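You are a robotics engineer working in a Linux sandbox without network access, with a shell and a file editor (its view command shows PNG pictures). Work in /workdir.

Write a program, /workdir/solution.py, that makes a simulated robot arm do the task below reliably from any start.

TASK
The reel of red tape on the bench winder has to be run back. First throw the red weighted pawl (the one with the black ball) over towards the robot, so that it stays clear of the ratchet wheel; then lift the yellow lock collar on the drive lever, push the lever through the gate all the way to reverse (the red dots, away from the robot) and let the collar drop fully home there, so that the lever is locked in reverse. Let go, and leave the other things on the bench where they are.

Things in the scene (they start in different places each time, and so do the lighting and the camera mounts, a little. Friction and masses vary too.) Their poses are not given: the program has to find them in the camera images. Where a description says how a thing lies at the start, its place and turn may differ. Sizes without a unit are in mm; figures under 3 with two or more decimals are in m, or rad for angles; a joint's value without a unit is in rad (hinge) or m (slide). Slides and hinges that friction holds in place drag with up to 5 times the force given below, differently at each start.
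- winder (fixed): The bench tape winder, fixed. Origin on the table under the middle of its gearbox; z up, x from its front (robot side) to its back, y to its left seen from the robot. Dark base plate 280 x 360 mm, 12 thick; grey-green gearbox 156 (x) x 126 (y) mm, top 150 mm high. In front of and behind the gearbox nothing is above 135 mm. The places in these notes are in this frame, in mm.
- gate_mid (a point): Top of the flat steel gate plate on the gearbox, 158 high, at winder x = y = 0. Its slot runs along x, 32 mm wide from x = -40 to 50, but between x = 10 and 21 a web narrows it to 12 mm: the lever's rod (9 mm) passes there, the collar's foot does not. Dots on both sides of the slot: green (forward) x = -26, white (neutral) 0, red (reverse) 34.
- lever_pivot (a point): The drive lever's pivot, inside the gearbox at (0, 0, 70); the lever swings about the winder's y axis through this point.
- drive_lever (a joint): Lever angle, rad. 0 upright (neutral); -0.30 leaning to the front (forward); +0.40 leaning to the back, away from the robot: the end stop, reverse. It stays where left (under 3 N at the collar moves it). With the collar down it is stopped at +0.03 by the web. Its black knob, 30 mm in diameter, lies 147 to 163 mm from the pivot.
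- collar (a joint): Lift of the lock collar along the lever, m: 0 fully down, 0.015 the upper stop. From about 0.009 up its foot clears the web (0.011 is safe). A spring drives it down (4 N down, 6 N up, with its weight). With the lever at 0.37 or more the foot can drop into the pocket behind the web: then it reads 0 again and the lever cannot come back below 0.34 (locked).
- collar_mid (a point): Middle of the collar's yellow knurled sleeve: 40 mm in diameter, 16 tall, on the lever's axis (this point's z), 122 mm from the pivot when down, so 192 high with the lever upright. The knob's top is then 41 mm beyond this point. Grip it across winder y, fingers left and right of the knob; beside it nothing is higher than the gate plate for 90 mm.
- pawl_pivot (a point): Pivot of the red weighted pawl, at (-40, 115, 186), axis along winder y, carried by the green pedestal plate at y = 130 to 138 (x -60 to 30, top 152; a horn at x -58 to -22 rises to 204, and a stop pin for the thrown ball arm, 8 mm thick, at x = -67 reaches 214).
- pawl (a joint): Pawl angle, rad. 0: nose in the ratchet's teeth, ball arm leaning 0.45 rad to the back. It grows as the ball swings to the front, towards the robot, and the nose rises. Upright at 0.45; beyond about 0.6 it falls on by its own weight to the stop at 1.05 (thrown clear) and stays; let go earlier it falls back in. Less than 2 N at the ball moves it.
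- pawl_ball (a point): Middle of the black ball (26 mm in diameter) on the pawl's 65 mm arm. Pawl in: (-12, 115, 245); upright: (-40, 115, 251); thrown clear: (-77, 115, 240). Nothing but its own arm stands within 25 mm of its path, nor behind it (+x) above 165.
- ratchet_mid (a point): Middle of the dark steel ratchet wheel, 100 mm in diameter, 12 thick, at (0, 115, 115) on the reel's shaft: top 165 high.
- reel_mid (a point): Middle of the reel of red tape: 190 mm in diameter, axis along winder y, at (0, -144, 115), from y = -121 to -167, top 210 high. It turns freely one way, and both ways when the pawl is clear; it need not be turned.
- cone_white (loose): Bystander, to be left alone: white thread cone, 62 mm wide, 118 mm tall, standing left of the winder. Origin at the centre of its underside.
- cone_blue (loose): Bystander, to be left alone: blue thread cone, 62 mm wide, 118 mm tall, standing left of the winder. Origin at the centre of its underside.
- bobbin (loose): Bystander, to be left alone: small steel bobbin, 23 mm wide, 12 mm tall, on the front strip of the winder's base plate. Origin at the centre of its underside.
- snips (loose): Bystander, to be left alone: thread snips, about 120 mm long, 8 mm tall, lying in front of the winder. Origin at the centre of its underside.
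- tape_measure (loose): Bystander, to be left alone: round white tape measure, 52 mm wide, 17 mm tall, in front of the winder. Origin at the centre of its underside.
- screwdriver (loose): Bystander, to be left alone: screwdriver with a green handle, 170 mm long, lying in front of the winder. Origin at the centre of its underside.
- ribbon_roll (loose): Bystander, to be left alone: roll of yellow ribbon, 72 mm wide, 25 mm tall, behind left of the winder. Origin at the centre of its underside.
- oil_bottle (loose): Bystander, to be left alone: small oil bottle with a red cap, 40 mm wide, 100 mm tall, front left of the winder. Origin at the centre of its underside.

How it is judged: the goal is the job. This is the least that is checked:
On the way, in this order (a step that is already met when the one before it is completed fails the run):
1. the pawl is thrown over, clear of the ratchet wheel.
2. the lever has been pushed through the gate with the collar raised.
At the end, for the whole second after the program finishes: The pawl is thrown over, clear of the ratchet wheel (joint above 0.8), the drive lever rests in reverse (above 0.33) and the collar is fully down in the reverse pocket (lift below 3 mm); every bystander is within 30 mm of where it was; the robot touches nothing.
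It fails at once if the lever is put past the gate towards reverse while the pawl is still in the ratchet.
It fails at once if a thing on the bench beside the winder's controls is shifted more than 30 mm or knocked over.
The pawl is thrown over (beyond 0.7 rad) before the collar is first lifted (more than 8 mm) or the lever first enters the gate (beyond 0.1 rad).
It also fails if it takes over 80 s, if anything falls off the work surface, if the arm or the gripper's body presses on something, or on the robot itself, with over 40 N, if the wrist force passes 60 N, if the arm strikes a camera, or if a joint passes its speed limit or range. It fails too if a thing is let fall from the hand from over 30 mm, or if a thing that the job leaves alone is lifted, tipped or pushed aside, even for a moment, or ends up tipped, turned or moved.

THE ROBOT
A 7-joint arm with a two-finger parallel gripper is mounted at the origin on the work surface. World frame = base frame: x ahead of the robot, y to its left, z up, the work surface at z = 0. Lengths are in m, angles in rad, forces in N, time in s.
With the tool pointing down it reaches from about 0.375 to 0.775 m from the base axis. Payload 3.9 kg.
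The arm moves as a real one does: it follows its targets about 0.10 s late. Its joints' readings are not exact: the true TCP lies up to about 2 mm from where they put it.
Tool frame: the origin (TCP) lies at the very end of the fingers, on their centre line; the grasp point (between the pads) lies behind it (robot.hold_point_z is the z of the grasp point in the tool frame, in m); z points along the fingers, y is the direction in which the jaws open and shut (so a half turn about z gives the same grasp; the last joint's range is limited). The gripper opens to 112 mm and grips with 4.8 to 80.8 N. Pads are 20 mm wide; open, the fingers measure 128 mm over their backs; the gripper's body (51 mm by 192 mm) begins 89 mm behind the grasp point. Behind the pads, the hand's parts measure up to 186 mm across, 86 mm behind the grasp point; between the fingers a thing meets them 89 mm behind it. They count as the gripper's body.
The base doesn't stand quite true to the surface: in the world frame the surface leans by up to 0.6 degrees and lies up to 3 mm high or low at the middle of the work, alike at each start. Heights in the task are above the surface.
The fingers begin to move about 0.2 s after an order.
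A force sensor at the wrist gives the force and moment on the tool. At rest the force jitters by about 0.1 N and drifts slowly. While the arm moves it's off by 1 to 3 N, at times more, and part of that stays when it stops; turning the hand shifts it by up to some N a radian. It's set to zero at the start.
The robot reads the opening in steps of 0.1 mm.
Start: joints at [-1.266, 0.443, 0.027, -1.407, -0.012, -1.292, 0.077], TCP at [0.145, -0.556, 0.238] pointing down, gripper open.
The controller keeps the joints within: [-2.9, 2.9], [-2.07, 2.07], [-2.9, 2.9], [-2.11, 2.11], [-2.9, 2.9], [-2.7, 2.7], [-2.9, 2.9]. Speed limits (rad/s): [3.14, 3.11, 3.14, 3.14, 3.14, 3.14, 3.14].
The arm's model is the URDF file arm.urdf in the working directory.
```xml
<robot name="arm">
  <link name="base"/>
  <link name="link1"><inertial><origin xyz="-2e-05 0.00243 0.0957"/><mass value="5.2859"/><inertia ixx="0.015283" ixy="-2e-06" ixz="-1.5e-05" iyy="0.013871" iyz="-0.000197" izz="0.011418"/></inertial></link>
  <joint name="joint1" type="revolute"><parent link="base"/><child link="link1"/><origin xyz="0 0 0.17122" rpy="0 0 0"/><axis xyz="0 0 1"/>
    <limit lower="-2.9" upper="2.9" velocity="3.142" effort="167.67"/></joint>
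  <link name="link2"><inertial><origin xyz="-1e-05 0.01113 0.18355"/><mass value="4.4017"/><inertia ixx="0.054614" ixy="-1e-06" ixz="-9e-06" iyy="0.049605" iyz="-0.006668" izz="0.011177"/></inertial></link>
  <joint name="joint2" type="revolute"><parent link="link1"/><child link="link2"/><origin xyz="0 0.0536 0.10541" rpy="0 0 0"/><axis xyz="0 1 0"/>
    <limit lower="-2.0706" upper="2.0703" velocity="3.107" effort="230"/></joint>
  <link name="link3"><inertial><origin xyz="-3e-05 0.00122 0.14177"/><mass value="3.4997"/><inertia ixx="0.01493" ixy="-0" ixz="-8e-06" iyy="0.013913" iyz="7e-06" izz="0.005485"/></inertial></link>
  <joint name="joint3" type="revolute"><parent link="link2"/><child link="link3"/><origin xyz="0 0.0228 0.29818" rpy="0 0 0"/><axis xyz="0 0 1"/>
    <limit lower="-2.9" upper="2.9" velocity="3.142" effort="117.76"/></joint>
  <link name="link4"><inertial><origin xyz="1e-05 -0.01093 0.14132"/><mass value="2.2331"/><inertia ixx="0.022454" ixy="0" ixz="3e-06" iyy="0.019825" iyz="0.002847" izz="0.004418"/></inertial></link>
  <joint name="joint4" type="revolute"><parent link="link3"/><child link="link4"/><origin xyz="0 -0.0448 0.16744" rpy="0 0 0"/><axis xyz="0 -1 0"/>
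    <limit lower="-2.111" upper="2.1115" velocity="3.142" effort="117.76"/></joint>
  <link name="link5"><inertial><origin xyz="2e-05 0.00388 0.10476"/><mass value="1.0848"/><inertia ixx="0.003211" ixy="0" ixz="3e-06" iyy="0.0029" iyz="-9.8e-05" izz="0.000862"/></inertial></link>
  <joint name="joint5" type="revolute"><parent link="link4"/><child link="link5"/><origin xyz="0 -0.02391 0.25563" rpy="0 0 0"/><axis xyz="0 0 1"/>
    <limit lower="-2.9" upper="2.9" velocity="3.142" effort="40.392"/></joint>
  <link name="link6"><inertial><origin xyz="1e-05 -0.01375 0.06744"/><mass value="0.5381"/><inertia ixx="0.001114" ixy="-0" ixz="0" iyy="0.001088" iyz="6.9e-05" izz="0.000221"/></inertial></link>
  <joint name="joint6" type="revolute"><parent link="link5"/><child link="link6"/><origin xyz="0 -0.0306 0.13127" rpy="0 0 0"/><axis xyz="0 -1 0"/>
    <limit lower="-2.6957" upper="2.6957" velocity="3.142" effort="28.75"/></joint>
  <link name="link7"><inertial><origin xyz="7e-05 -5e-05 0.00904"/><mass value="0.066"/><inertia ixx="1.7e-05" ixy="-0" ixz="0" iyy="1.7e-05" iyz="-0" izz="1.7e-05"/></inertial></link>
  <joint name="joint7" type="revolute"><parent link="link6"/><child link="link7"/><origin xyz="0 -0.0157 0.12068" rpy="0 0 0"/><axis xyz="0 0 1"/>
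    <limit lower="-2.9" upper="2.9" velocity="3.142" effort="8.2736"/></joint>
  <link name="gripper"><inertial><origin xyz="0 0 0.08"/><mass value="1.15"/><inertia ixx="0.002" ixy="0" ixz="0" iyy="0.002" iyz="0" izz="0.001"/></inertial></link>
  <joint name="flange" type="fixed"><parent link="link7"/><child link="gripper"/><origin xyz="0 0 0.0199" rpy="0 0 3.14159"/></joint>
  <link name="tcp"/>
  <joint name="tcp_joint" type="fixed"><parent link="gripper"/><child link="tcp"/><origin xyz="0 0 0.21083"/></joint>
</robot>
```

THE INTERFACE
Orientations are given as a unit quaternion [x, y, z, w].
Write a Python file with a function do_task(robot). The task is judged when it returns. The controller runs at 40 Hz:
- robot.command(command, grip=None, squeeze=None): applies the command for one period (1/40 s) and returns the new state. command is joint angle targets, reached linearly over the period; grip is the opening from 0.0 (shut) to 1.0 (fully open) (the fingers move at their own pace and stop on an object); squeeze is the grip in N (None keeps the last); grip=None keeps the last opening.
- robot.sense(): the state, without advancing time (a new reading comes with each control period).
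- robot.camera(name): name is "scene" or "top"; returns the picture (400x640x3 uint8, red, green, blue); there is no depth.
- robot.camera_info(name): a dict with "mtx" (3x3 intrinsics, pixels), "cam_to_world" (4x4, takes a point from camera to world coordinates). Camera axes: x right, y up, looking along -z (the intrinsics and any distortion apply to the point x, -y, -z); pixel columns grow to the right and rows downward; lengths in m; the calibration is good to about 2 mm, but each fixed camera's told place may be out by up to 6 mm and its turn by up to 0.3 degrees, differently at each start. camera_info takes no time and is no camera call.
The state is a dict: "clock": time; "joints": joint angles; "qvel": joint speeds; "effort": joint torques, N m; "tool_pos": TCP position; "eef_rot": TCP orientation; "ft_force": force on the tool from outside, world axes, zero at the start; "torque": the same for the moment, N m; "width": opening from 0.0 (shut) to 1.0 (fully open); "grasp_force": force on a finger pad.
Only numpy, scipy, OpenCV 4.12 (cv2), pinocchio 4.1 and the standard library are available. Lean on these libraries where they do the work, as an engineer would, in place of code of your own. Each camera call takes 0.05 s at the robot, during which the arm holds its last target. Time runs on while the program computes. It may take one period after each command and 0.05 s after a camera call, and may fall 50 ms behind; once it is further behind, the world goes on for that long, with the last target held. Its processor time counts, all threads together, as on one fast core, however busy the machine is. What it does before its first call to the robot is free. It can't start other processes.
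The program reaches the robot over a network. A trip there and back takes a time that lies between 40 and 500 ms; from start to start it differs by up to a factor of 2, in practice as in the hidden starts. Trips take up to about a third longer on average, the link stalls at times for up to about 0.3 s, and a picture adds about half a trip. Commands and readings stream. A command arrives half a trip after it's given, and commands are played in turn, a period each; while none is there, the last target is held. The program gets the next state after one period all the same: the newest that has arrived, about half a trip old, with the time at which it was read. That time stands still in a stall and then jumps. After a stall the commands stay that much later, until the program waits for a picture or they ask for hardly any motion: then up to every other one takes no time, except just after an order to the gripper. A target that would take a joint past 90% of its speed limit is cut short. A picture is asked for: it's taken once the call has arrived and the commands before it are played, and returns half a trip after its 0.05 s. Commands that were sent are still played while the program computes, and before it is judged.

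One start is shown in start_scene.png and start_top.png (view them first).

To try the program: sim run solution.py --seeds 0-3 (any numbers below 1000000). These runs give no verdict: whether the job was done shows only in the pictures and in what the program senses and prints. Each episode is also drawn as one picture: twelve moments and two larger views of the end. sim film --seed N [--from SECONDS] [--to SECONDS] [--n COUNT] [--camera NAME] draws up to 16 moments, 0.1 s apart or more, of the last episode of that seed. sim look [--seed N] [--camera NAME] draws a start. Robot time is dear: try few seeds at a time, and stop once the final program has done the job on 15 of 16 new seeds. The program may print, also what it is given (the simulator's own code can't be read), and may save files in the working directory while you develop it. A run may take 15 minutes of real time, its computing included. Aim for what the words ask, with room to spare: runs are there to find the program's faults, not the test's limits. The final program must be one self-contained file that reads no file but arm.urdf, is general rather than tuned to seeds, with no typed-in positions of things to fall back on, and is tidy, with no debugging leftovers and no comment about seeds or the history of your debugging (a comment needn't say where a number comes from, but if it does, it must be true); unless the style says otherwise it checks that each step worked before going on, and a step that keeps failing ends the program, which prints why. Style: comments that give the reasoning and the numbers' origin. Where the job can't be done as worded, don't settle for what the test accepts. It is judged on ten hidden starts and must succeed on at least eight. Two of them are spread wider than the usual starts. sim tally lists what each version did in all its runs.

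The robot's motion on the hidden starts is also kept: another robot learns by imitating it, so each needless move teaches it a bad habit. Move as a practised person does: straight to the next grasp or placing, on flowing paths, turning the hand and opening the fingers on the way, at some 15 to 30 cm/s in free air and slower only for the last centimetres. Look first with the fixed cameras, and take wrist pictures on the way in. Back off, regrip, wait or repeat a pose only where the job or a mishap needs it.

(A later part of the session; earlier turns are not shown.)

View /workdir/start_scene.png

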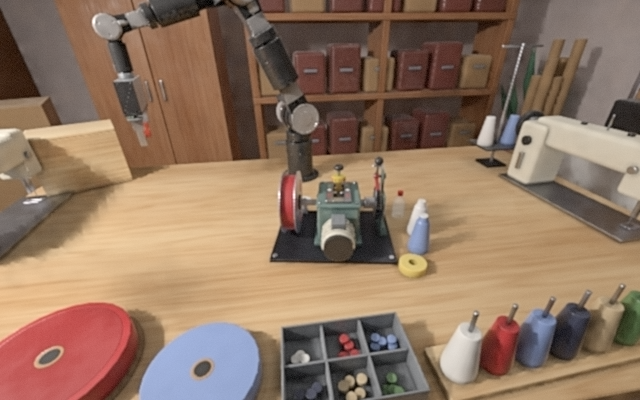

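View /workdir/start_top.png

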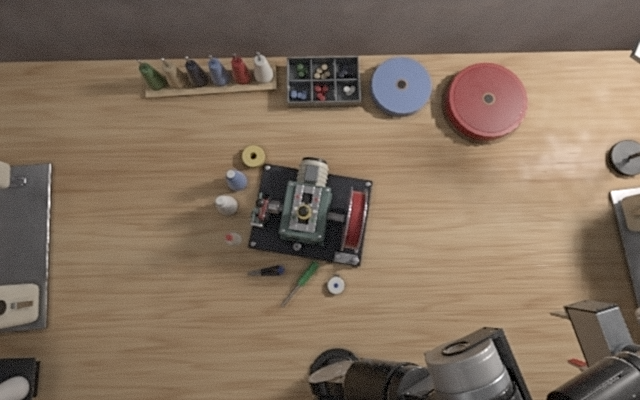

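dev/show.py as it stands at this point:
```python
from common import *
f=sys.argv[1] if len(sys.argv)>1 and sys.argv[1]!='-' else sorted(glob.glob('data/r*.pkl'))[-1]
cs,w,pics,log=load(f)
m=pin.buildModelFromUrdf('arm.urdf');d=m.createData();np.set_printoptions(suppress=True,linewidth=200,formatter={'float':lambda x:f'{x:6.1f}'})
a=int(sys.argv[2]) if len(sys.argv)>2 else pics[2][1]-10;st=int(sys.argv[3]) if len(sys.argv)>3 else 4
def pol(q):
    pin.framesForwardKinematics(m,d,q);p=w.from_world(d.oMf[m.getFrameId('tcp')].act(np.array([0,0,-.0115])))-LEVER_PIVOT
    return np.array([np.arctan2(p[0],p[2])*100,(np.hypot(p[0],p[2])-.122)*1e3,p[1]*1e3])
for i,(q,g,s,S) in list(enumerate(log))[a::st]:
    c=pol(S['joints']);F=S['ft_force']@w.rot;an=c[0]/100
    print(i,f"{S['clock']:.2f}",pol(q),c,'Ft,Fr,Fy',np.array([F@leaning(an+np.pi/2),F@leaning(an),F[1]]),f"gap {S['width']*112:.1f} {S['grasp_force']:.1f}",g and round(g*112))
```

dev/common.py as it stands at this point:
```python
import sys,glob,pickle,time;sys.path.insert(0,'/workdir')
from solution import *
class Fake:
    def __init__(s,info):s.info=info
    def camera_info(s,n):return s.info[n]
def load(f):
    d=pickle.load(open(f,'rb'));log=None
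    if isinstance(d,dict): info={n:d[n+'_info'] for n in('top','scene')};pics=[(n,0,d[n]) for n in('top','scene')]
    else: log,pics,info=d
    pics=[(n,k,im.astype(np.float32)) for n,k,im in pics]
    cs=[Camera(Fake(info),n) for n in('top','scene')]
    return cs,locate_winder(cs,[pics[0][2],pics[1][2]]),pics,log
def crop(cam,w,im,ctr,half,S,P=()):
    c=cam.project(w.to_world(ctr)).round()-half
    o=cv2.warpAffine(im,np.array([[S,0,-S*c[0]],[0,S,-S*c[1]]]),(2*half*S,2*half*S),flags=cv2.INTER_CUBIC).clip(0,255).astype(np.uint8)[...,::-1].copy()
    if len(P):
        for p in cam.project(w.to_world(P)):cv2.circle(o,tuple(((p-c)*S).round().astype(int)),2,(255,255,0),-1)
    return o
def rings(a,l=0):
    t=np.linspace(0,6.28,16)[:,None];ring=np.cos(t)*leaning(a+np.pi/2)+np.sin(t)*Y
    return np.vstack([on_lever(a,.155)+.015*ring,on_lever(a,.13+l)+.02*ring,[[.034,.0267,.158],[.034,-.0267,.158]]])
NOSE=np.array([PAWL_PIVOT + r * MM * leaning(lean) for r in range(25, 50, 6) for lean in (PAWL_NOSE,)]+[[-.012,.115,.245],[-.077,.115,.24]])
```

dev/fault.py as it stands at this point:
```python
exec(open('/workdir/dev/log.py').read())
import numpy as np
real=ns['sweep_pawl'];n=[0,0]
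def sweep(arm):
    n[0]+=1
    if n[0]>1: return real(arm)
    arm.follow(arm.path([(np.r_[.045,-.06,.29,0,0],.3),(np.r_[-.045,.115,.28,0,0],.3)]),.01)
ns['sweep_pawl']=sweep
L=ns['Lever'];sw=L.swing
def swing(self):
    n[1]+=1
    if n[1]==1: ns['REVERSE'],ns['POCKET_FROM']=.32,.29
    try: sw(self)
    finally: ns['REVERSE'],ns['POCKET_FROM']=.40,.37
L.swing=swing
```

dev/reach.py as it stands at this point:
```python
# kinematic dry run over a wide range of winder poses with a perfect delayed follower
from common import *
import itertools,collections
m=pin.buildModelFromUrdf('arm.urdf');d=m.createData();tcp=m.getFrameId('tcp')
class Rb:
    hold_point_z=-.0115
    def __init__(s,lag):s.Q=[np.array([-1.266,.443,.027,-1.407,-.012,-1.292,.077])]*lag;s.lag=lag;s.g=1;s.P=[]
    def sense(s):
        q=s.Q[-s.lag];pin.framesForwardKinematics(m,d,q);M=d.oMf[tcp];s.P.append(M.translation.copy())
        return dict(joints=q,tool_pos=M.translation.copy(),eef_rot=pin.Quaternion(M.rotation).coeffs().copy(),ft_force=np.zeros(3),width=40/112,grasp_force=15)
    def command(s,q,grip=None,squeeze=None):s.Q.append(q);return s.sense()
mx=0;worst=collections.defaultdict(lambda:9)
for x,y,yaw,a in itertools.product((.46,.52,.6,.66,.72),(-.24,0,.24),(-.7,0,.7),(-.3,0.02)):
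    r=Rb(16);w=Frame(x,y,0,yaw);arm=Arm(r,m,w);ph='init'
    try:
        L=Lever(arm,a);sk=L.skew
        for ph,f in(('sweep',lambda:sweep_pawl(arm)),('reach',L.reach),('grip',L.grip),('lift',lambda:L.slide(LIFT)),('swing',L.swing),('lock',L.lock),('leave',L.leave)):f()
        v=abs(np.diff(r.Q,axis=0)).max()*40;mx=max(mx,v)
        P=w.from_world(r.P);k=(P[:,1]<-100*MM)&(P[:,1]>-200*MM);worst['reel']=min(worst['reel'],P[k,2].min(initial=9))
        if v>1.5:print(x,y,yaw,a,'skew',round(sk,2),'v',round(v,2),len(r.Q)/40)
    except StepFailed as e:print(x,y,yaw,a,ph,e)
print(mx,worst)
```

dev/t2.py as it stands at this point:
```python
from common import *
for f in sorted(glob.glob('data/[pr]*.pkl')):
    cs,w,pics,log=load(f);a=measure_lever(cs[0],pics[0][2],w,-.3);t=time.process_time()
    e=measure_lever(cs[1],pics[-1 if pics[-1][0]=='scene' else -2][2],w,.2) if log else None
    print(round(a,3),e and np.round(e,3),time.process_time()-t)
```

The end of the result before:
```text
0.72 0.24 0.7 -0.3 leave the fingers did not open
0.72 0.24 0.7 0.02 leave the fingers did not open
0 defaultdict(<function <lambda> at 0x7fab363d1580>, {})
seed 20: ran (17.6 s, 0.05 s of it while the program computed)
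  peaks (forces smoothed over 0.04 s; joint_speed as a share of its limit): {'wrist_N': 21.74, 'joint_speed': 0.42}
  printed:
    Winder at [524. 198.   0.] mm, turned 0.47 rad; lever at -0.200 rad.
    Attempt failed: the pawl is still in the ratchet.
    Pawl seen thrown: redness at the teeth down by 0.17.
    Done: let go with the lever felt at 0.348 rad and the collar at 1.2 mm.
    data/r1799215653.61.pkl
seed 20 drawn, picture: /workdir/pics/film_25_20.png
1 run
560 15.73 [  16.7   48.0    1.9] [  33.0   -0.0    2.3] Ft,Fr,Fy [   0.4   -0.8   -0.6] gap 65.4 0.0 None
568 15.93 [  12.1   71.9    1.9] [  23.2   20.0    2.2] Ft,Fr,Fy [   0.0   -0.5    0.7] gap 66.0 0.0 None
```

```bash
cd /workdir; python dev/show.py - 490 4; sim film --seed 20 --from 13.5 --to 17.5 --n 6
```

View /workdir/pics/film_25_20.png

```text
490 13.98 [  30.5   13.0    1.5] [  19.4   12.4    4.5] Ft,Fr,Fy [   0.5   -5.2    4.5] gap 39.5 35.0 None
494 14.08 [  32.1   13.0    1.6] [  23.9   11.9    4.5] Ft,Fr,Fy [   0.4   -5.7    4.7] gap 39.5 35.0 None
498 14.18 [  32.7   13.0    1.6] [  27.6   11.6    4.6] Ft,Fr,Fy [   0.2   -5.2    4.5] gap 39.5 35.0 None
502 14.27 [  32.7   13.1    1.6] [  30.0   11.5    4.6] Ft,Fr,Fy [  -0.2   -5.4    4.6] gap 39.5 35.0 None
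506 14.38 [  32.7   12.7    1.7] [  32.4   11.3    4.6] Ft,Fr,Fy [   0.9   -5.0    4.6] gap 39.5 35.0 None
510 14.48 [  32.7   10.2    1.7] [  33.5   11.2    4.6] Ft,Fr,Fy [   0.7   -4.6    5.0] gap 39.5 35.0 None
514 14.55 [  32.7    6.0    1.8] [  33.7   11.1    4.6] Ft,Fr,Fy [   0.5   -5.6    4.6] gap 39.5 35.0 None
518 14.68 [  32.7    1.9    1.8] [  33.7   11.6    4.6] Ft,Fr,Fy [   1.3   -5.4    4.6] gap 39.5 35.0 None
522 14.78 [  32.7   -0.7    1.9] [  33.7   11.0    4.6] Ft,Fr,Fy [   1.5   -4.6    4.6] gap 39.5 35.0 None
526 14.88 [  32.7   -1.0    1.9] [  33.7    8.2    4.6] Ft,Fr,Fy [   0.9   -4.1    4.5] gap 39.5 35.0 None
530 14.98 [  32.7   -1.0    1.9] [  33.7    3.8    4.6] Ft,Fr,Fy [   1.0   -4.2    4.6] gap 39.5 35.0 None
534 15.08 [  32.7   -1.0    1.9] [  34.6    0.3    4.6] Ft,Fr,Fy [   3.8   -2.5    4.1] gap 39.5 35.0 66
538 15.18 [  32.7   -1.0    1.9] [  34.6    0.1    4.6] Ft,Fr,Fy [   2.2    5.7    4.6] gap 39.5 35.0 66
542 15.28 [  32.7   -1.0    1.9] [  34.6    0.2    4.6] Ft,Fr,Fy [   2.4    5.7    4.5] gap 39.5 35.0 66
546 15.38 [  32.1    0.4    1.9] [  34.6    0.2    4.6] Ft,Fr,Fy [   2.4    5.7    4.3] gap 39.5 35.0 None
550 15.47 [  29.0    7.4    1.9] [  33.8    0.2    3.7] Ft,Fr,Fy [  -0.7    0.5   -1.2] gap 42.9 0.0 None
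554 15.57 [  24.1   20.8    1.9] [  33.4    0.1    3.1] Ft,Fr,Fy [  -0.1    0.2   -0.1] gap 54.0 0.0 None
558 15.67 [  18.9   38.8    1.9] [  33.3    0.0    2.5] Ft,Fr,Fy [  -0.4   -0.0   -0.6] gap 63.5 0.0 None
562 15.75 [  14.9   56.4    1.9] [  32.6    0.1    2.3] Ft,Fr,Fy [   0.0   -0.9   -0.7] gap 65.5 0.0 None
566 15.87 [  12.7   68.4    1.9] [  27.1    8.8    2.3] Ft,Fr,Fy [   0.7   -1.3    0.2] gap 66.0 0.0 None
570 15.98 [  11.8   73.7    1.9] [  20.6   29.8    2.2] Ft,Fr,Fy [   0.7    0.3   -0.7] gap 66.0 0.0 None
picture: /workdir/pics/part_0_20.png
```

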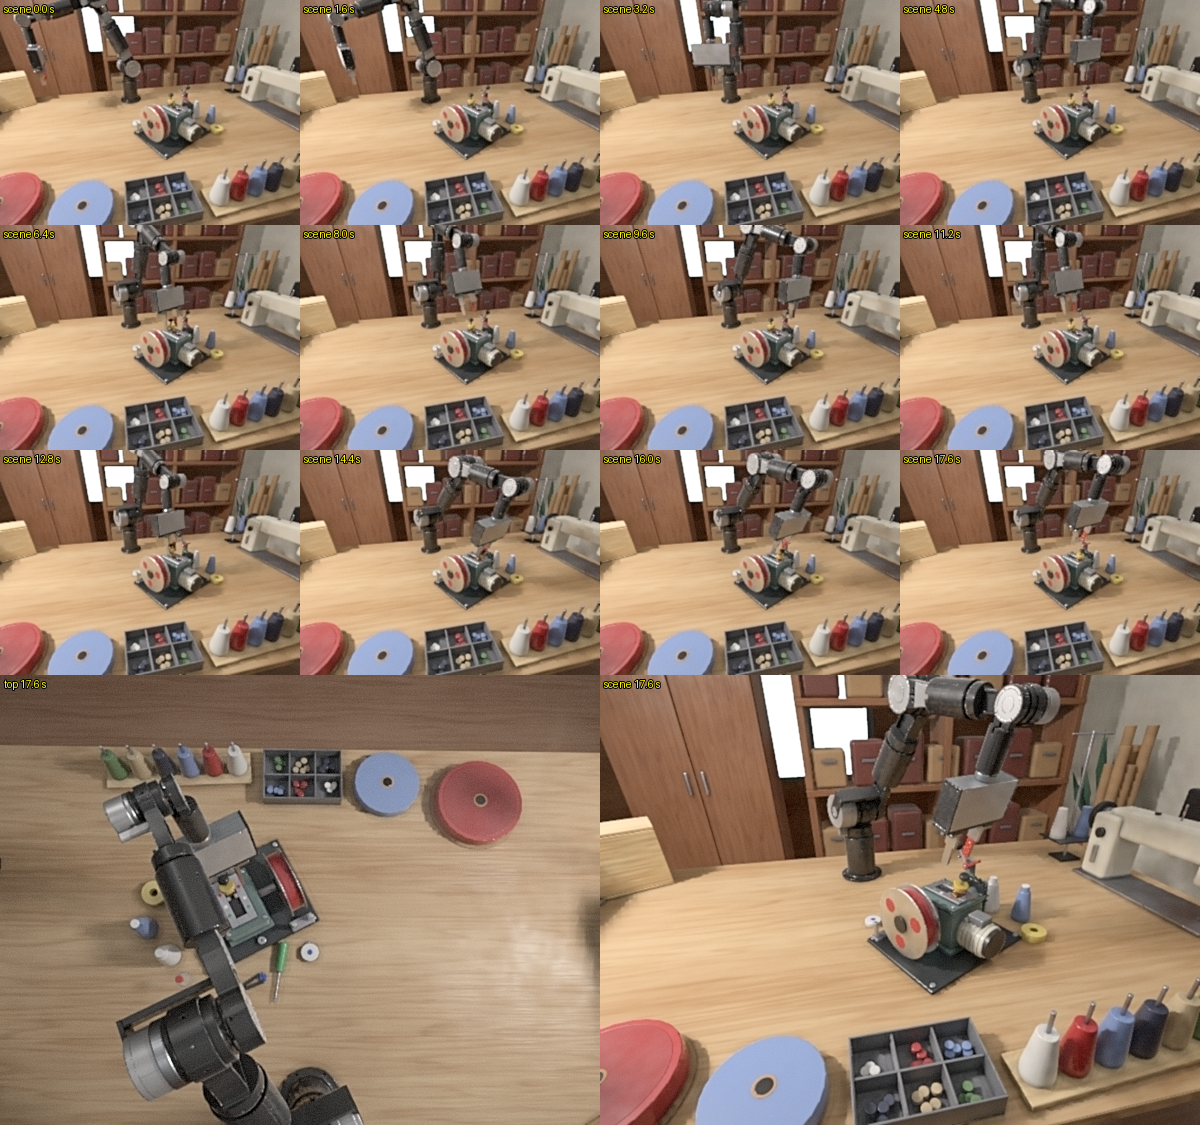

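```bash
cd /workdir; sed -i "s/=.32,.29/=.22,.19/; s/if n\[0\]>1: return/if n[0]>0: return/" dev/fault.py; sed -i 's/width=40\/112/width=s.g/; s/def command(s,q,grip=None,squeeze=None):/def command(s,q,grip=None,squeeze=None):s.g=s.g if grip is None else max(grip,40\/112);/' dev/reach.py; python dev/reach.py | tail; sim run dev/fault.py --seeds 21; python dev/show.py - 270 8
```

```text
0.6 0.24 0 -0.3 skew -0.2 v 1.51 12.675
0.66 -0.24 -0.7 -0.3 skew -0.2 v 1.55 11.6
0.66 0 -0.7 -0.3 skew -0.2 v 1.63 12.075
0.66 0.24 0 -0.3 skew -0.2 v 1.54 12.8
1.6321926572772671 defaultdict(<function <lambda> at 0x7fd3583d1580>, {'reel': np.float64(0.23853055742509793)})
seed 21: ran (16.83 s, 0.06 s of it while the program computed)
  peaks (forces smoothed over 0.04 s; joint_speed as a share of its limit): {'wrist_N': 54.43, 'joint_speed': 0.23}
  printed:
    Winder at [514.  -7.   1.] mm, turned -0.43 rad; lever at -0.140 rad.
    Pawl seen thrown: redness at the teeth down by 0.16.
    Attempt failed: the lever or its collar is blocked.
    Done: let go with the lever felt at 0.415 rad and the collar at 0.1 mm.
    data/r1799215714.45.pkl
seed 21 drawn, picture: /workdir/pics/film_26_21.png
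1 run
270 7.79 [  -1.4   13.0   -0.9] [ -14.5   12.5   -3.1] Ft,Fr,Fy [  -1.4   -5.6   -6.1] gap 39.5 35.0 None
278 7.99 [   9.3   13.0   -1.1] [ -10.8   13.3   -3.1] Ft,Fr,Fy [  -2.0   -5.6   -5.8] gap 39.5 35.0 None
286 8.19 [  17.1   13.0   -1.2] [  -0.8   13.3   -2.9] Ft,Fr,Fy [  -0.9   -5.5   -5.3] gap 39.5 35.0 None
294 8.37 [  21.7   13.0   -1.3] [   8.8   12.6   -2.9] Ft,Fr,Fy [  -0.4   -5.5   -4.5] gap 39.5 35.0 None
302 8.58 [  22.7   13.0   -1.3] [  17.5   12.1   -2.8] Ft,Fr,Fy [  -0.9   -5.0   -3.9] gap 39.5 35.0 None
310 8.78 [  22.7   11.7   -1.4] [  21.8   12.0   -2.8] Ft,Fr,Fy [  -0.8   -6.1   -4.4] gap 39.5 35.0 None
318 8.99 [  22.7    3.8   -1.5] [  22.8   12.5   -2.7] Ft,Fr,Fy [  -0.7   -5.9   -5.0] gap 39.5 35.0 None
326 9.17 [  22.7   -1.0   -1.6] [  22.9    9.8   -2.7] Ft,Fr,Fy [  -0.3   -4.5   -4.8] gap 39.5 35.0 None
334 9.38 [  22.7   -1.0   -1.6] [  24.0    9.0   -2.8] Ft,Fr,Fy [  -8.6   51.1   -4.6] gap 39.5 35.0 66
342 9.58 [  22.7   -1.0   -1.6] [  24.0    9.0   -2.8] Ft,Fr,Fy [  -8.9   53.0   -4.7] gap 39.5 35.0 66
350 9.78 [  21.2    3.3   -1.6] [  23.9    8.1   -2.6] Ft,Fr,Fy [  -1.7    0.6   -2.9] gap 40.4 0.6 None
358 9.97 [  13.5   30.8   -1.6] [  23.4    1.8   -1.6] Ft,Fr,Fy [   0.5   -0.6   -0.2] gap 61.1 0.0 None
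366 10.18 [   7.2   65.2   -1.6] [  19.4    8.5   -2.9] Ft,Fr,Fy [   0.6   -1.1   -0.8] gap 65.9 0.0 None
374 10.38 [   5.6   76.5   -1.6] [  11.8   44.5   -2.5] Ft,Fr,Fy [  -0.5    0.9    0.4] gap 66.0 0.0 None
382 10.57 [   7.6   82.0   -1.4] [   7.0   72.7   -2.3] Ft,Fr,Fy [  -0.4    0.6    0.5] gap 66.0 0.0 66
390 10.78 [  19.3   91.2   -0.4] [   5.6   76.5   -2.0] Ft,Fr,Fy [   0.1    0.3    0.4] gap 66.0 0.0 66
398 10.99 [  23.9   83.8   -0.0] [  11.8   90.6    1.4] Ft,Fr,Fy [  -1.8    0.7    0.5] gap 66.0 0.0 66
406 11.18 [  24.3   54.4   -0.0] [  20.8   92.4    2.8] Ft,Fr,Fy [   1.3    0.6    0.2] gap 66.0 0.0 66
414 11.38 [  24.3   30.5   -0.0] [  23.9   74.5    1.7] Ft,Fr,Fy [  -0.1    0.5    0.1] gap 66.0 0.0 66
422 11.59 [  24.5   14.5   -0.0] [  24.2   44.1   -1.0] Ft,Fr,Fy [  -0.7   -0.1    0.7] gap 66.0 0.0 30
430 11.78 [  24.6    9.0   -0.0] [  24.3   23.3   -0.1] Ft,Fr,Fy [  -0.2    0.3   -0.2] gap 66.0 0.0 None
438 11.99 [  24.6    9.0   -0.0] [  25.0    8.1    0.5] Ft,Fr,Fy [   0.1   -0.4    0.4] gap 65.5 0.0 None
446 12.18 [  24.6    9.0   -0.0] [  24.2    6.8   -0.3] Ft,Fr,Fy [  -0.2    0.0    0.0] gap 46.3 0.0 None
454 12.38 [  24.6    9.8   -0.2] [  24.1    7.1   -2.7] Ft,Fr,Fy [   0.4   -5.0   -7.7] gap 39.7 15.0 None
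462 12.58 [  24.6   12.2   -0.4] [  24.1    7.0   -2.6] Ft,Fr,Fy [   0.4   -5.0   -8.1] gap 39.5 35.0 None
470 12.78 [  24.7   13.0   -0.6] [  24.1    9.5   -2.7] Ft,Fr,Fy [   0.3   -5.5   -6.7] gap 39.5 35.0 None
478 12.98 [  28.9   13.0   -0.7] [  24.1   11.4   -2.7] Ft,Fr,Fy [  -0.2   -5.6   -6.3] gap 39.5 35.0 None
486 13.17 [  36.0   13.0   -0.8] [  24.3   12.3   -2.7] Ft,Fr,Fy [  -2.0   -5.8   -6.2] gap 39.5 35.0 None
494 13.38 [  40.1   13.0   -1.0] [  30.9   12.6   -2.7] Ft,Fr,Fy [  -1.1   -5.3   -5.9] gap 39.5 35.0 None
502 13.58 [  40.7   13.0   -1.1] [  37.6   11.2   -2.7] Ft,Fr,Fy [  -1.3   -5.1   -5.2] gap 39.5 35.0 None
510 13.78 [  40.7   10.1   -1.2] [  40.3   10.9   -2.7] Ft,Fr,Fy [  -0.8   -5.3   -5.0] gap 39.5 35.0 None
518 13.99 [  40.7    1.9   -1.3] [  40.4   11.0   -2.7] Ft,Fr,Fy [   0.0   -4.7   -5.7] gap 39.5 35.0 None
526 14.17 [  40.7   -1.0   -1.4] [  40.5    6.2   -2.7] Ft,Fr,Fy [   0.2   -4.1   -4.7] gap 39.5 35.0 None
534 14.38 [  40.7   -1.0   -1.4] [  40.7   -1.2   -2.6] Ft,Fr,Fy [   0.0   -4.0   -5.0] gap 39.5 35.0 66
542 14.58 [  40.6   -0.8   -1.4] [  40.9   -2.0   -2.7] Ft,Fr,Fy [   0.2   -4.0   -4.7] gap 39.5 35.0 None
550 14.78 [  33.9   12.7   -1.4] [  40.9   -1.4   -1.4] Ft,Fr,Fy [  -0.0    0.0   -0.2] gap 52.1 0.0 None
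558 14.97 [  22.4   46.4   -1.4] [  40.6   -0.7   -1.4] Ft,Fr,Fy [   0.8   -1.0    0.3] gap 65.7 0.0 None
566 15.19 [  17.0   69.8   -1.4] [  29.6   25.5   -2.2] Ft,Fr,Fy [  -1.0   -0.9   -0.2] gap 66.0 0.0 None
```

```bash
cd /workdir; sed -i 's/        self.slide(-MM)  # joint friction.*/        self.slide(0.0)/' solution.py; cat > dev/stress.py <<'E'
from common import *
rng=np.random.default_rng(0);seen=set();E=[];bad=0
for f in sorted(glob.glob('data/[pr]*.pkl')):
    cs,w,pics,log=load(f);key=tuple((w.origin[:2]*100).round())
    if key in seen:continue
    seen.add(key);a=measure_lever(cs[0],pics[0][2],w)
    for k in range(10):
        g=rng.uniform(.5,1.35)*np.exp(rng.uniform(-.12,.12)*np.array([1,0,-1])+rng.uniform(-.04,.04,3))
        ims=[np.clip(p[2]*g+rng.normal(0,3,p[2].shape),0,255).astype(np.float32) for p in pics[:2]]
        for c in cs:c.error=np.zeros(6)
        try:
            w2=locate_winder(cs,ims);e=np.r_[(w2.origin-w.origin)*1e3,np.degrees(w2.yaw-w.yaw),(measure_lever(cs[0],ims[0],w2)-a)*100];E.append(e)
            if abs(e).max()>2.5:print(key,g.round(2),e.round(1))
        except StepFailed as x:print(key,g.round(2),x)
print(len(seen),len(E),np.std(E,0).round(2),np.abs(E).max(0).round(2))
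E
python dev/stress.py; cat solution.py
```

```text
(np.float64(57.0), np.float64(2.0)) [1.31 1.21 1.09] [ 5.2 -2.7 -1.7 -0.   0. ]
(np.float64(57.0), np.float64(2.0)) [1.35 1.23 1.11] [ 5.4 -2.7 -1.8  0.1 -0.5]
(np.float64(54.0), np.float64(-14.0)) [0.56 0.6  0.7 ] the winder's base plate is not to be seen
(np.float64(54.0), np.float64(-14.0)) [0.82 0.9  1.04] the winder's base plate is not to be seen
(np.float64(54.0), np.float64(-14.0)) [0.72 0.8  0.84] the winder's base plate is not to be seen
(np.float64(54.0), np.float64(-14.0)) [0.73 0.79 0.94] the winder's base plate is not to be seen
(np.float64(57.0), np.float64(-11.0)) [0.59 0.68 0.75] the winder's base plate is not to be seen
(np.float64(57.0), np.float64(-11.0)) [1.21 1.36 1.44] the winder's base plate is not to be seen
(np.float64(57.0), np.float64(-11.0)) [1.26 1.15 1.03] [ 5.3 -2.3  0.  -0.   0. ]
(np.float64(61.0), np.float64(14.0)) [1.2  1.36 1.47] the winder's base plate is not to be seen
(np.float64(52.0), np.float64(3.0)) [1.32 1.22 1.11] [ 2.9  0.2 -0.9  0.2  0. ]
(np.float64(52.0), np.float64(3.0)) [1.44 1.28 1.19] [ 2.9  0.7 -1.   0.3  0. ]
(np.float64(52.0), np.float64(3.0)) [1.47 1.38 1.25] [ 2.9  0.7 -0.9  0.3  0. ]
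(np.float64(55.0), np.float64(14.0)) [1.08 1.19 1.39] the winder's base plate is not to be seen
(np.float64(55.0), np.float64(14.0)) [1.19 1.29 1.48] the winder's base plate is not to be seen
(np.float64(55.0), np.float64(14.0)) [1.01 1.09 1.18] the winder's base plate is not to be seen
(np.float64(55.0), np.float64(14.0)) [0.76 0.85 0.89] the winder's base plate is not to be seen
(np.float64(56.0), np.float64(8.0)) [1.05 1.16 1.38] the winder's base plate is not to be seen
(np.float64(51.0), np.float64(-1.0)) [1.29 1.16 1.01] the winder's base plate is not to be seen
(np.float64(52.0), np.float64(20.0)) [1.47 1.27 1.17] [-2.2  6.8  1.1  0.2  0. ]
(np.float64(57.0), np.float64(-9.0)) [0.73 0.85 0.89] the winder's base plate is not to be seen
(np.float64(56.0), np.float64(-0.0)) [1.24 1.37 1.4 ] the winder's base plate is not to be seen
(np.float64(56.0), np.float64(-0.0)) [0.67 0.73 0.83] the winder's base plate is not to be seen
13 114 [1.02 0.8  0.32 0.07 0.25] [5.4  6.82 1.77 0.28 1.  ]
"""Throw the winder's pawl clear, then lock its drive lever in reverse.

The two fixed cameras give the winder's pose and the lever's angle. The nearly shut
fingers sweep the pawl's ball over, open on the way to the collar, and grip it. The hand
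then lifts the collar, turns with the lever about its pivot, and lowers the collar home.

Places are in the winder's frame unless said otherwise. A hand pose is (x, y, z, yaw, tilt)
of the TCP: yaw 0 has the jaws across winder y, and tilt is counted like the lever's angle.
"""
import cv2
import numpy as np
import pinocchio as pin
from scipy.interpolate import BSpline
from scipy.optimize import least_squares

MM = 1e-3
DT = 1 / 40
X, Y, Z = np.eye(3)
ATTEMPTS = 3

# The winder, from the task's notes.
PLATE_HALF = np.array([140, 180]) * MM
PLATE_TOP = 12 * MM
GATE_TOP = 158 * MM
LEVER_PIVOT = np.array([0, 0, 70]) * MM
COLLAR_ARM = 122 * MM
COLLAR_WIDTH = 40 * MM
KNOB_ARM = 155 * MM
FORWARD, WEB_FROM, POCKET_FROM, REVERSE = -0.30, 0.03, 0.37, 0.40
WEB_LIFT = 9 * MM
PAWL_PIVOT = np.array([-40, 115, 186]) * MM
# Not in the notes, so measured in the cameras' pictures: the base plate's middle,
# the gate plate's outline (x from, x to, half width) and the lean of the pawl's red nose.
PLATE_MID = np.array([11, -14, 0]) * MM
GATE_OUTLINE = np.array([-60, 70, 37]) * MM
PAWL_NOSE = 1.95
NOSE_GONE = 0.06       # throwing the pawl lowered nose_redness() by 0.13 to 0.19 in trials

# The hand.
FULL_GAP = 112 * MM
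PUSH_GAP = 10 * MM     # with 8 mm fingers: a face as wide as the ball, which can't slip through
CLEAR_GAP = 66 * MM    # 13 mm to spare on each side of the collar
FIRST_SQUEEZE = 15     # N; if one finger lands first, this bounds the side load
SQUEEZE = 35           # N; has to hold the lever's drag (up to 5 x 3 N) and the spring (6 N)
LEAST_TILT = -0.5      # further back the wrist nears its singularity and the body the thrown ball
FORCE_LIMIT = 42       # N; readings come late, so stop well short of the 60 N allowed

# Working the lever.
LIFT = 13 * MM         # midway between "safe" (11) and the upper stop (15)
SAFE_LIFT = 11 * MM
POCKET_DROP = 7.5 * MM  # over the web the collar can go down 6 mm at most, over the pocket 9 or more
# In contact the joints follow like springs with dry friction, and one that turns back sticks
# for a while: up to 8 mm at the TCP in trials. Tilting the hand on by 3 mrad for each mm that
# it goes down or up keeps shoulder and elbow turning the same way from grasp to release.
LEAN = 3.0             # rad/m
STIFFNESS = 2.5 / MM   # N/m along the lever's travel, from the joints' torques and lags in trials
LATENCY = 0.6          # s; the longest round trip plus the arm's lag


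class StepFailed(Exception):
    """A step did not work; the text says why."""


def leaning(angle):
    """Unit vector that leans by this angle from upright towards the winder's back."""
    return np.array([np.sin(angle), 0, np.cos(angle)])


def on_lever(angle, arm):
    return LEVER_PIVOT + arm * leaning(angle)


def resting_lift(angle):
    """The collar's lift when let go: its spring takes it down unless its foot is on the web."""
    return WEB_LIFT if WEB_FROM < angle < POCKET_FROM else 0.0


class Frame:
    """An upright frame in the world."""

    def __init__(self, x, y, z, yaw):
        self.origin, self.yaw, self.rot = np.array([x, y, z]), yaw, pin.exp3(yaw * Z)

    def to_world(self, points):
        return np.asarray(points) @ self.rot.T + self.origin

    def from_world(self, points):
        return (np.asarray(points) - self.origin) @ self.rot


# ---------------------------------------------------------------- seeing

class Camera:
    """A fixed camera. `error` is the shift and turn by which its told pose is out."""

    def __init__(self, robot, name):
        info = robot.camera_info(name)
        pose = np.asarray(info["cam_to_world"])
        self.robot, self.name = robot, name
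        self.mtx = np.asarray(info["mtx"])
        self.rot = pose[:3, :3] @ np.diag([1.0, -1.0, -1.0])
        self.place = pose[:3, 3]
        self.error = np.zeros(6)

    def picture(self):
        return self.robot.camera(self.name).astype(np.float32)

    def project(self, points):
        rays = (points - self.place - self.error[:3]) @ pin.exp3(self.error[3:]) @ self.rot @ self.mtx.T
        return rays[..., :2] / rays[..., 2:]


def sample(image, pixels):
    return cv2.remap(image, pixels.astype(np.float32), None, cv2.INTER_LINEAR,
                     borderMode=cv2.BORDER_REPLICATE)


def search_plate(camera, image):
    """Rough winder pose: the dark rectangle of the base plate's size in a plan of the bench."""
    step, half = 5 * MM, 50
    xs, ys = np.arange(0.1, 1.1, step), np.arange(-0.7, 0.7, step)
    grid = np.stack(np.broadcast_arrays(xs[:, None], ys, PLATE_TOP), -1)
    # Wood is brightest in red, and the logarithm makes contrast the same in light and shade.
    plan = np.log(sample(image, camera.project(grid))[..., 0] + 10)
    u, v = np.mgrid[-half:half + 1, -half:half + 1] * step
    found = []
    # The winder's front faces the robot, which settles the rectangle's half turn.
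    for yaw in np.radians(np.arange(-75, 76, 3)):
        c, s = np.cos(yaw), np.sin(yaw)
        outside = np.maximum(abs(c * u + s * v) - PLATE_HALF[0], abs(c * v - s * u) - PLATE_HALF[1])
        kernel = (outside * np.exp(-0.5 * (outside / (8 * MM)) ** 2)).astype(np.float32)
        for side in (kernel > 0, kernel < 0):
            kernel[side] /= abs(kernel[side].sum())
        _, score, _, (j, i) = cv2.minMaxLoc(cv2.matchTemplate(plan, kernel, cv2.TM_CCORR))
        found.append((score, xs[i + half], ys[j + half], yaw))
    _, x, y, yaw = max(found)
    return Frame(*Frame(x, y, 0, yaw).to_world(-PLATE_MID), yaw)


def plate_edges(camera, image, winder, reach):
    """Dark-to-wood edges within `reach` pixels of the plate's expected outline.

    Each row holds a point of the outline (3), the pixel found (2) and the edge's normal (2).
    """
    eye = winder.from_world(camera.place)
    offsets = np.arange(-reach - 2.5, reach + 2.6, 0.25)
    rows = []
    for out, along in ((X, Y), (-X, Y), (Y, X), (-Y, X)):
        span = PLATE_HALF @ along[:2] - 10 * MM
        points = PLATE_MID + PLATE_HALF @ abs(out[:2]) * out + np.outer(np.arange(-span, span, 6 * MM), along)
        # A side that faces the camera meets the wood with its lower edge.
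        points[:, 2] = 0 if out @ (eye - points[0]) > 0 else PLATE_TOP
        pixels = camera.project(winder.to_world(points))
        du, dv = pixels[-1] - pixels[0]
        normal = np.array([dv, -du]) / np.hypot(du, dv)
        normal *= np.sign(normal @ (camera.project(winder.to_world(points[0] + MM * out)) - pixels[0]))
        colour = sample(image, pixels[:, None] + offsets[:, None] * normal)
        # Cut out 5 pixels (21 samples) round the steepest rise in red.
        peak = (colour[:, 14:-6, 0] - colour[:, 6:-14, 0]).argmax(1) + 10
        cut = colour[np.arange(len(points))[:, None], peak[:, None] + np.arange(-10, 11)]
        dark, wood = cut[:, :3].mean(1), cut[:, -3:].mean(1)
        red, green, blue = wood.T
        # Dark grey inside and tan outside: this drops the stretches that something hides.
        good = ((dark[:, 0] < 0.65 * red) & (np.ptp(dark, axis=1) < 30)
                & (red > 1.15 * blue) & (green > 0.62 * red) & (green < 0.95 * red))
        # The share of wood in the cut places the edge to a fraction of a pixel.
        share = np.clip((cut[..., 0] - dark[:, :1]) / np.maximum(wood[:, :1] - dark[:, :1], 1), 0, 1)
        pixels = pixels + np.outer(offsets[peak] + 0.25 * (10.5 - share.sum(1)), normal)
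        rows.append(np.c_[points, pixels, np.tile(normal, (len(points), 1))][good])
    return np.vstack(rows)


def locate_winder(cameras, images):
    """Fit the winder's pose and the cameras' errors together to the plate's outline."""
    winder = search_plate(cameras[0], images[0])
    start = np.r_[winder.origin, winder.yaw]
    # Unknowns are in units of their likely size, about 0.4 of the stated bounds for a camera
    # (6 mm, 0.3 degrees). Each camera's seventh is how far blur swells the outline, in pixels.
    spread = np.r_[[2.5 * MM] * 3, [np.radians(0.12)] * 3, 0.3]
    scale = np.r_[[2 * MM] * 3, 0.01, spread, spread]

    def adopt(x):
        x = x * scale
        for camera, error in zip(cameras, x[4:].reshape(2, 7)):
            camera.error = error[:6]
        return Frame(*(start + x[:4])), x[10::7]

    def misfit(x, edges):
        frame, swells = adopt(x)
        return [((camera.project(frame.to_world(e[:, :3])) - e[:, 3:5]) * e[:, 5:]).sum(1) + swell
                for camera, e, swell in zip(cameras, edges, swells)]

    def residuals(x, edges, noise):
        # Cauchy loss on the edges only; the surface's height and the cameras keep plain priors.
        off = np.concatenate(misfit(x, edges)) / noise
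        return np.r_[0.5 * np.sign(off) * np.sqrt(np.log1p(off ** 2)), x[2], x[4:]]

    x = np.zeros(len(scale))
    for reach, noise in ((7, 1.5), (4, 0.6), (2, 0.3)):
        edges = [plate_edges(camera, image, winder, reach) for camera, image in zip(cameras, images)]
        # The outline has 200 points, of which the top camera usually sees well over half.
        if len(edges[0]) < 50:
            raise StepFailed("the winder's base plate is not to be seen")
        x = least_squares(residuals, x, args=(edges, noise), method="lm", ftol=1e-4).x
        winder, _ = adopt(x)
    if (abs(misfit(x, edges)[0]) < 0.6).sum() < 50:
        raise StepFailed("the outline found does not fit the winder's base plate")
    return winder


def measure_lever(camera, image, winder):
    """The lever's angle, seen from above.

    Gate, slot, collar and knob are drawn for each candidate, and their colours are fitted
    to the picture, so the lighting doesn't matter. The drawing that fits best wins.
    """
    size, fine = 64, 4
    corner = np.round(camera.project(winder.to_world(on_lever(0, COLLAR_ARM)))) - size // 2
    patch = sample(image, corner + np.stack(np.meshgrid(range(size), range(size)), -1)).reshape(-1, 3)
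    turn = np.linspace(0, 2 * np.pi, 24, endpoint=False)

    def draw(points):
        pixels = (camera.project(winder.to_world(points)) - corner + 0.5) * fine - 0.5
        mask = np.zeros((size * fine, size * fine), np.uint8)
        cv2.fillConvexPoly(mask, cv2.convexHull(np.round(pixels * 16).astype(np.int32)), 255, shift=4)
        mask = cv2.resize(mask, (size, size), interpolation=cv2.INTER_AREA)
        return cv2.GaussianBlur(mask, (0, 0), 0.7).ravel() / 255

    def flat(front, back, half):
        return draw([(x, y, GATE_TOP) for x in (front, back) for y in (-half, half)])

    def turned(angle, arm, discs):
        ring = np.outer(np.cos(turn), leaning(angle + np.pi / 2)) + np.outer(np.sin(turn), Y)
        return draw(np.vstack([on_lever(angle, arm + h * MM) + r * MM * ring for h, r in discs]))

    lid, gate = flat(-78 * MM, 78 * MM, 63 * MM), flat(*GATE_OUTLINE)
    slot = flat(-40 * MM, 10 * MM, 16 * MM) + flat(10 * MM, 21 * MM, 6 * MM) + flat(21 * MM, 50 * MM, 16 * MM)
    ground = np.c_[np.ones(size * size), lid, gate, slot]
    # Further out than the gearbox's top there is clutter that the drawing knows nothing of.
    near = flat(-90 * MM, 78 * MM, 70 * MM) > 0.5

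    def misfit(angle):
        collar = COLLAR_ARM + resting_lift(angle)
        knob = turned(angle, KNOB_ARM, ((-7, 7), (-4, 13), (0, 15), (4, 13), (7, 7)))
        sleeve = turned(angle, collar, ((-8, 20), (8, 20))) * (1 - knob)
        face = turned(angle, collar, ((8, 20),)) * (1 - knob)
        parts = np.c_[ground * (1 - knob - sleeve)[:, None], sleeve, face, knob][near]
        fit = parts.T @ patch[near]
        return -(np.linalg.lstsq(parts.T @ parts, fit, rcond=None)[0] * fit).sum()

    rough = min(np.arange(FORWARD, REVERSE + 0.03, 0.03), key=misfit)
    return min(rough + np.arange(-0.03, 0.031, 0.005), key=misfit)


def nose_redness(camera, image, winder):
    """How red the picture is where the pawl's nose lies when it is in the teeth.

    The nose is used as the black ball can be hidden by the hand or lost against the arm's base.
    """
    nose = PAWL_PIVOT + np.outer(np.arange(25, 50, 3) * MM, leaning(PAWL_NOSE))
    colours = sample(image, camera.project(winder.to_world(nose))[None])[0]
    return np.mean((colours[:, 0] - colours[:, 1]) / (colours.sum(1) + 1))


# ---------------------------------------------------------------- moving

class Arm:
    """Streams hand poses, given in the winder's frame, and reads the state in that frame."""

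    # Six joints suffice; with the third left alone the elbow stays up, as it starts.
    MOVING = [0, 1, 3, 4, 5, 6]

    def __init__(self, robot, model, winder):
        self.robot, self.model, self.winder = robot, model, winder
        self.data, self.tcp = model.createData(), model.getFrameId("tcp")
        self.state = robot.sense()
        self.joints = np.array(self.state["joints"])
        pin.framesForwardKinematics(model, self.data, self.joints)
        hand = self.data.oMf[self.tcp]
        heading = hand.rotation[:, 0] @ winder.rot
        self.pose = np.r_[winder.from_world(hand.translation), np.arctan2(heading[1], heading[0]), 0]

    def step(self, pose, gap=None, squeeze=None):
        """Command one period."""
        place = self.winder.to_world(pose[:3])
        rot = self.winder.rot @ pin.exp3(pose[3] * Z) @ pin.exp3(pose[4] * Y) @ pin.exp3(np.pi * X)
        q = self.joints.copy()
        for _ in range(4):
            jac = pin.computeFrameJacobian(self.model, self.data, q, self.tcp, pin.LOCAL_WORLD_ALIGNED)
            hand = pin.updateFramePlacement(self.model, self.data, self.tcp)
            error = np.r_[place - hand.translation, pin.log3(rot @ hand.rotation.T)]
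            q[self.MOVING] += np.linalg.lstsq(jac[:, self.MOVING], error, rcond=None)[0]
        if (np.linalg.norm(error) > MM or (abs(q) > self.model.upperPositionLimit).any()
                or (abs(q - self.joints) > 0.8 * self.model.velocityLimit * DT).any()):
            raise StepFailed("the path leaves the arm's reach")
        self.joints, self.pose = q, np.array(pose)
        self.state = self.robot.command(q, grip=None if gap is None else gap / FULL_GAP, squeeze=squeeze)

    def path(self, controls, accel=0.7):
        """Poses, one a period, along the B-spline from here with (pose, speed) control points.

        A B-spline stays inside its control points' hull, so their clearances hold for the path.
        """
        rows = [np.r_[self.pose, controls[0][1]]] + [np.r_[pose, speed] for pose, speed in controls]
        degree = min(3, len(controls))
        knots = np.r_[[0] * degree, np.linspace(0, 1, len(rows) - degree + 1), [1] * degree]
        curve, u = BSpline(knots, rows, degree), np.linspace(0, 1, 400)
        points, d1, d2 = curve(u), curve(u, 1)[:, :3], curve(u, 2)[:, :3]
        bend = np.linalg.norm(np.cross(d1, d2), axis=1) / (np.linalg.norm(d1, axis=1) ** 3 + 1e-12)
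        ds = np.linalg.norm(np.diff(points[:, :3], axis=0), axis=1)
        s = np.r_[0, np.cumsum(ds)]
        # The fastest speed that keeps to the limits and to `accel`, in bends and along the way.
        limit = np.minimum(points[:, 5] ** 2, accel / (bend + 1e-6))
        limit[[0, -1]] = 0
        speed = np.sqrt((limit + 2 * accel * abs(s[:, None] - s)).min(1))
        t = np.r_[0, np.cumsum(2 * ds / (speed[1:] + speed[:-1] + 1e-9))]
        # A moving mean over four periods rounds off the steps in acceleration.
        ticks = np.convolve(np.interp(np.arange(-2, t[-1] / DT + 4) * DT, t, s), np.ones(4) / 4, "valid")
        return curve(np.interp(ticks, s, u))[:, :5]

    def follow(self, poses, gap=None, squeeze=None):
        for pose in poses:
            self.step(pose, gap, squeeze)
            if np.linalg.norm(self.force()) > FORCE_LIMIT:
                raise StepFailed("the hand ran into something")

    def tilt_range(self, point):
        """The tilts at which the hand reaches this point with the elbow neither folded nor straight.

        From the URDF: the shoulder is 0.277 high, the wrist 0.351 behind the TCP, and they
        can be 0.43 to 0.85 apart; 0.02 or more is kept in hand at both ends.
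        """
        tilts = np.linspace(-0.8, 0.8, 161)
        wrists = self.winder.to_world([point + 0.351 * leaning(tilt) for tilt in tilts])
        apart = np.linalg.norm(wrists - 0.277 * Z, axis=1)
        tilts = tilts[(apart > 0.46) & (apart < 0.83)]
        if not len(tilts):
            raise StepFailed("the winder is out of the arm's reach")
        return tilts[0], tilts[-1]

    def force(self):
        return np.asarray(self.state["ft_force"]) @ self.winder.rot

    def gap(self):
        return self.state["width"] * FULL_GAP

    def grasp_point(self):
        rot = pin.Quaternion(np.asarray(self.state["eef_rot"], float)).matrix()
        return self.winder.from_world(self.state["tool_pos"] + self.robot.hold_point_z * rot[:, 2])


def sweep_pawl(arm):
    """Come round behind the ball and sweep it towards the robot, in one movement."""
    # Fingertips' x, y, z in mm, and speed in m/s.
    route = [((45, -60, 280), 0.3),   # well above the reel (210) and the knob (233)
             ((55, 70, 250), 0.25),
             ((48, 115, 223), 0.15),  # behind the ball, where nothing is above 165
             # The ball has to climb at first. The fingers climb with it, or their friction
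             # would hold it down; their tips stay 7 mm or more below its middle.
             ((22, 115, 222), 0.1),
             ((-10, 115, 240), 0.1),
             # This leaves the ball at x = -68, half a pad and its radius further on: pawl
             # angle 0.9, 18 mm past where it falls on by itself and 9 mm short of its stop.
             ((-45, 115, 237), 0.1)]
    places = [np.array(place) * MM for place, _ in route]
    tilt = min(0, *(arm.tilt_range(place)[1] for place in places))
    controls = [(np.r_[place, 0, tilt], speed) for place, (_, speed) in zip(places, route)]
    halfway = (arm.pose + controls[0][0]) / 2
    halfway[2] = 290 * MM
    arm.follow(arm.path([(halfway, 0.3)] + controls), PUSH_GAP)


class Lever:
    """One go at the lever, from the approach to the release, starting at a known lever angle.

    `angle`, `lift`, `side` and `skew` (the hand's tilt less the lever's angle) are what is commanded.
    """

    def __init__(self, arm, angle):
        self.arm, self.angle, self.lift, self.side = arm, angle, resting_lift(angle), 0.0
        # In line with the lever where the reach allows that at both ends of the swing,
        # with room for the extra lean and for pressing on the stop.
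        least = arm.tilt_range(on_lever(angle, COLLAR_ARM))[0] - angle + 0.05
        most = arm.tilt_range(on_lever(REVERSE, COLLAR_ARM + LIFT))[1] - REVERSE - 0.12
        self.skew = max(min(max(0, least), most), LEAST_TILT - angle)
        # Very far out the hand can't turn all the way; the collar then swivels between the pads.
        self.swivel = max(self.skew - most, 0) / max(REVERSE - angle, 0.1)
        self.gripped, self.zero = False, np.zeros(2)

    def pose(self):
        tilt = self.angle + self.skew
        collar = on_lever(self.angle, COLLAR_ARM + self.lift) + self.side * Y
        return np.r_[collar + self.arm.robot.hold_point_z * leaning(tilt), 0, tilt]

    def felt(self):
        """The lever's angle and the collar's lift, going by where the hand has really got to."""
        x, _, z = self.arm.grasp_point() - LEVER_PIVOT
        return np.array([np.arctan2(x, z), np.hypot(x, z) - COLLAR_ARM]) - self.zero

    def step(self, squeeze=SQUEEZE):
        force = self.arm.force()
        # The lever can't give sideways, so the hand does: 0.15 mm/s for each N
        # beyond the sensor's 2 N of error, slow enough to be stable with late readings.
        self.side += (force[1] - np.clip(force[1], -2, 2)) * 0.15 * MM * DT
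        self.arm.step(self.pose(), squeeze=squeeze)
        if np.linalg.norm(force) > FORCE_LIMIT:
            raise StepFailed("the lever or its collar is blocked")
        if self.arm.gap() < COLLAR_WIDTH - 3 * MM:
            raise StepFailed("the collar is not between the fingers")

    def wait_for(self, done, seconds, why, squeeze=SQUEEZE):
        for _ in range(round(seconds / DT)):
            if done():
                return
            self.step(squeeze)
        raise StepFailed(why)

    def slide(self, lift):
        """Move the collar along the lever in half a second."""
        start = self.lift
        for share in (1 - np.cos(np.linspace(0, np.pi, 21)[1:])) / 2:
            goal = start + share * (lift - start)
            self.skew += LEAN * abs(goal - self.lift)
            self.lift = goal
            self.step()

    def reach(self):
        """Go over the knob and down round it, the fingers opening on the way and closing on arrival."""
        grasp, here = self.pose(), self.arm.pose
        up = np.r_[leaning(grasp[4]), 0, 0]
        lean = np.r_[0, 0, 0, 0, -LEAN]
        # The knob's top is 53 mm up from the fingertips' final place; they cross it at 85.
        over = grasp + 85 * MM * up + 20 * MM * lean
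        away = here + [0.1, 0.15, 0.8, 0, 0.15] * (over - here)
        across = over + [0.25, 0.25, 0, 0, 0.25] * (here - over)
        poses = self.arm.path([(away, 0.2), (across, 0.2), (over, 0.2),
                               (grasp + 50 * MM * up + 20 * MM * lean, 0.15),
                               (grasp + 20 * MM * (up + lean), 0.1), (grasp, 0.05)])
        # The fingers start 0.2 s after the order, so it is given that much ahead.
        self.arm.follow(poses[:-8], CLEAR_GAP)
        self.arm.follow(poses[-8:], COLLAR_WIDTH - 10 * MM, FIRST_SQUEEZE)

    def grip(self):
        self.wait_for(lambda: abs(self.arm.gap() - COLLAR_WIDTH) < MM and self.arm.state["grasp_force"] > 5,
                      4, "the fingers did not close on the collar", FIRST_SQUEEZE)
        self.gripped, self.zero = True, self.felt() - [self.angle, self.lift]

    def swing(self):
        """Push the lever to its end stop, entering the gate only once the collar is felt to be up."""
        speed, drag, waited, is_up = 0.0, 0.0, 0.0, False
        for tick in range(round(7 / DT)):
            angle, lift = self.felt()
            push = -self.arm.force() @ leaning(angle + np.pi / 2)
            pull = -self.arm.force() @ leaning(angle)
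            # The spring pulls with 6 N at most, so much more than that is the upper stop.
            is_up = is_up or lift > SAFE_LIFT or (pull > 15 and lift > WEB_LIFT)
            if tick * DT > LATENCY:
                # Make up any lift that is missing, but give way to the upper stop.
                self.lift += (max(LIFT - lift, 0) if pull < 10 else (10 - pull) * 0.3 * MM) * DT
            if angle < POCKET_FROM - 0.03:
                drag += 0.2 * (push - drag)

            # Aim 1 mm beyond the stop, plus what the arm gives under a heavy drag.
            # If the lever is still not there once the readings have caught up, creep on.
            beyond = MM + max(drag - 4, 0) / STIFFNESS + max(waited - LATENCY, 0) * 8 * MM
            goal = REVERSE + beyond / (COLLAR_ARM + LIFT) if is_up else 0.0
            left = max(goal - self.angle, 0)
            if is_up and left < 0.003:
                if angle > REVERSE - 0.01 or (angle > POCKET_FROM and push > drag + 6):
                    return
                waited += DT
            # Up to 0.55 rad/s, which is 7 cm/s at the collar and 26 cm/s at the wrist; braking is gentle.
            speed = min(speed + 1.5 * DT, 0.55, np.sqrt(2 * 0.8 * left), left / DT)
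            self.angle += speed * DT
            self.skew -= self.swivel * speed * DT
            self.step()
        raise StepFailed("the lever did not reach reverse" if is_up else "the collar did not come up")

    def lock(self):
        """Lower the collar. That it goes down freely proves that its foot is in the reverse pocket."""
        high = self.felt()[1]
        self.slide(0.0)
        self.wait_for(lambda: high - self.felt()[1] > POCKET_DROP and self.arm.force() @ leaning(self.angle) < 20,
                      2 * LATENCY, "the collar did not go down in reverse")

    def leave(self):
        """Let go, and draw the hand up off the knob. Returns what was felt as the fingers opened."""
        for _ in range(12):  # 0.2 s for the fingers to start, 0.1 s to come off the collar
            self.arm.step(self.arm.pose, CLEAR_GAP)
        last = self.felt()
        clear = self.arm.pose + [-15 * MM, 0, 80 * MM, 0, 0]
        clear[4] = min(clear[4] - 0.1, self.arm.tilt_range(clear[:3])[1])
        for pose in self.arm.path([(clear, 0.2)]):
            self.arm.step(pose)
        if self.arm.gap() < COLLAR_WIDTH + 10 * MM:
            raise StepFailed("the fingers did not open")
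        return last


# ---------------------------------------------------------------- the job

def find_winder(cameras):
    for attempt in range(1, ATTEMPTS + 1):
        images = [camera.picture() for camera in cameras]
        try:
            return locate_winder(cameras, images), images
        except StepFailed:
            if attempt == ATTEMPTS:
                raise


def run_back(robot):
    model = pin.buildModelFromUrdf("arm.urdf")
    top, scene = Camera(robot, "top"), Camera(robot, "scene")
    winder, (top_view, first_view) = find_winder((top, scene))
    angle = measure_lever(top, top_view, winder)
    print(f"Winder at {(winder.origin / MM).round()} mm, turned {winder.yaw:.2f} rad; lever at {angle:.3f} rad.")
    arm = Arm(robot, model, winder)
    pawl_clear = False
    for _ in range(ATTEMPTS):
        lever = Lever(arm, angle)
        if not pawl_clear:
            sweep_pawl(arm)
        lever.reach()
        try:
            if not pawl_clear:
                # This picture is taken while the fingers close, when the arm stands still anyway.
                fall = nose_redness(scene, first_view, winder) - nose_redness(scene, scene.picture(), winder)
                pawl_clear = fall > NOSE_GONE
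                if not pawl_clear:
                    raise StepFailed("the pawl is still in the ratchet")
                print(f"Pawl seen thrown: redness at the teeth down by {fall:.2f}.")
            lever.grip()
            lever.slide(LIFT)
            lever.swing()
            lever.lock()
        except StepFailed as failure:
            trouble = failure
            print(f"Attempt failed: {trouble}.")
            # The lever stays where the hand leaves it.
            if lever.gripped:
                angle = np.clip(lever.felt()[0], FORWARD, REVERSE)
            lever.leave()
        else:
            angle, lift = lever.leave()
            print(f"Done: let go with the lever felt at {angle:.3f} rad and the collar at {lift / MM:.1f} mm.")
            return
    raise StepFailed(f"{trouble}, after {ATTEMPTS} attempts")


def do_task(robot):
    try:
        run_back(robot)
    except StepFailed as failure:
        print(f"Stopped: {failure}.")
```

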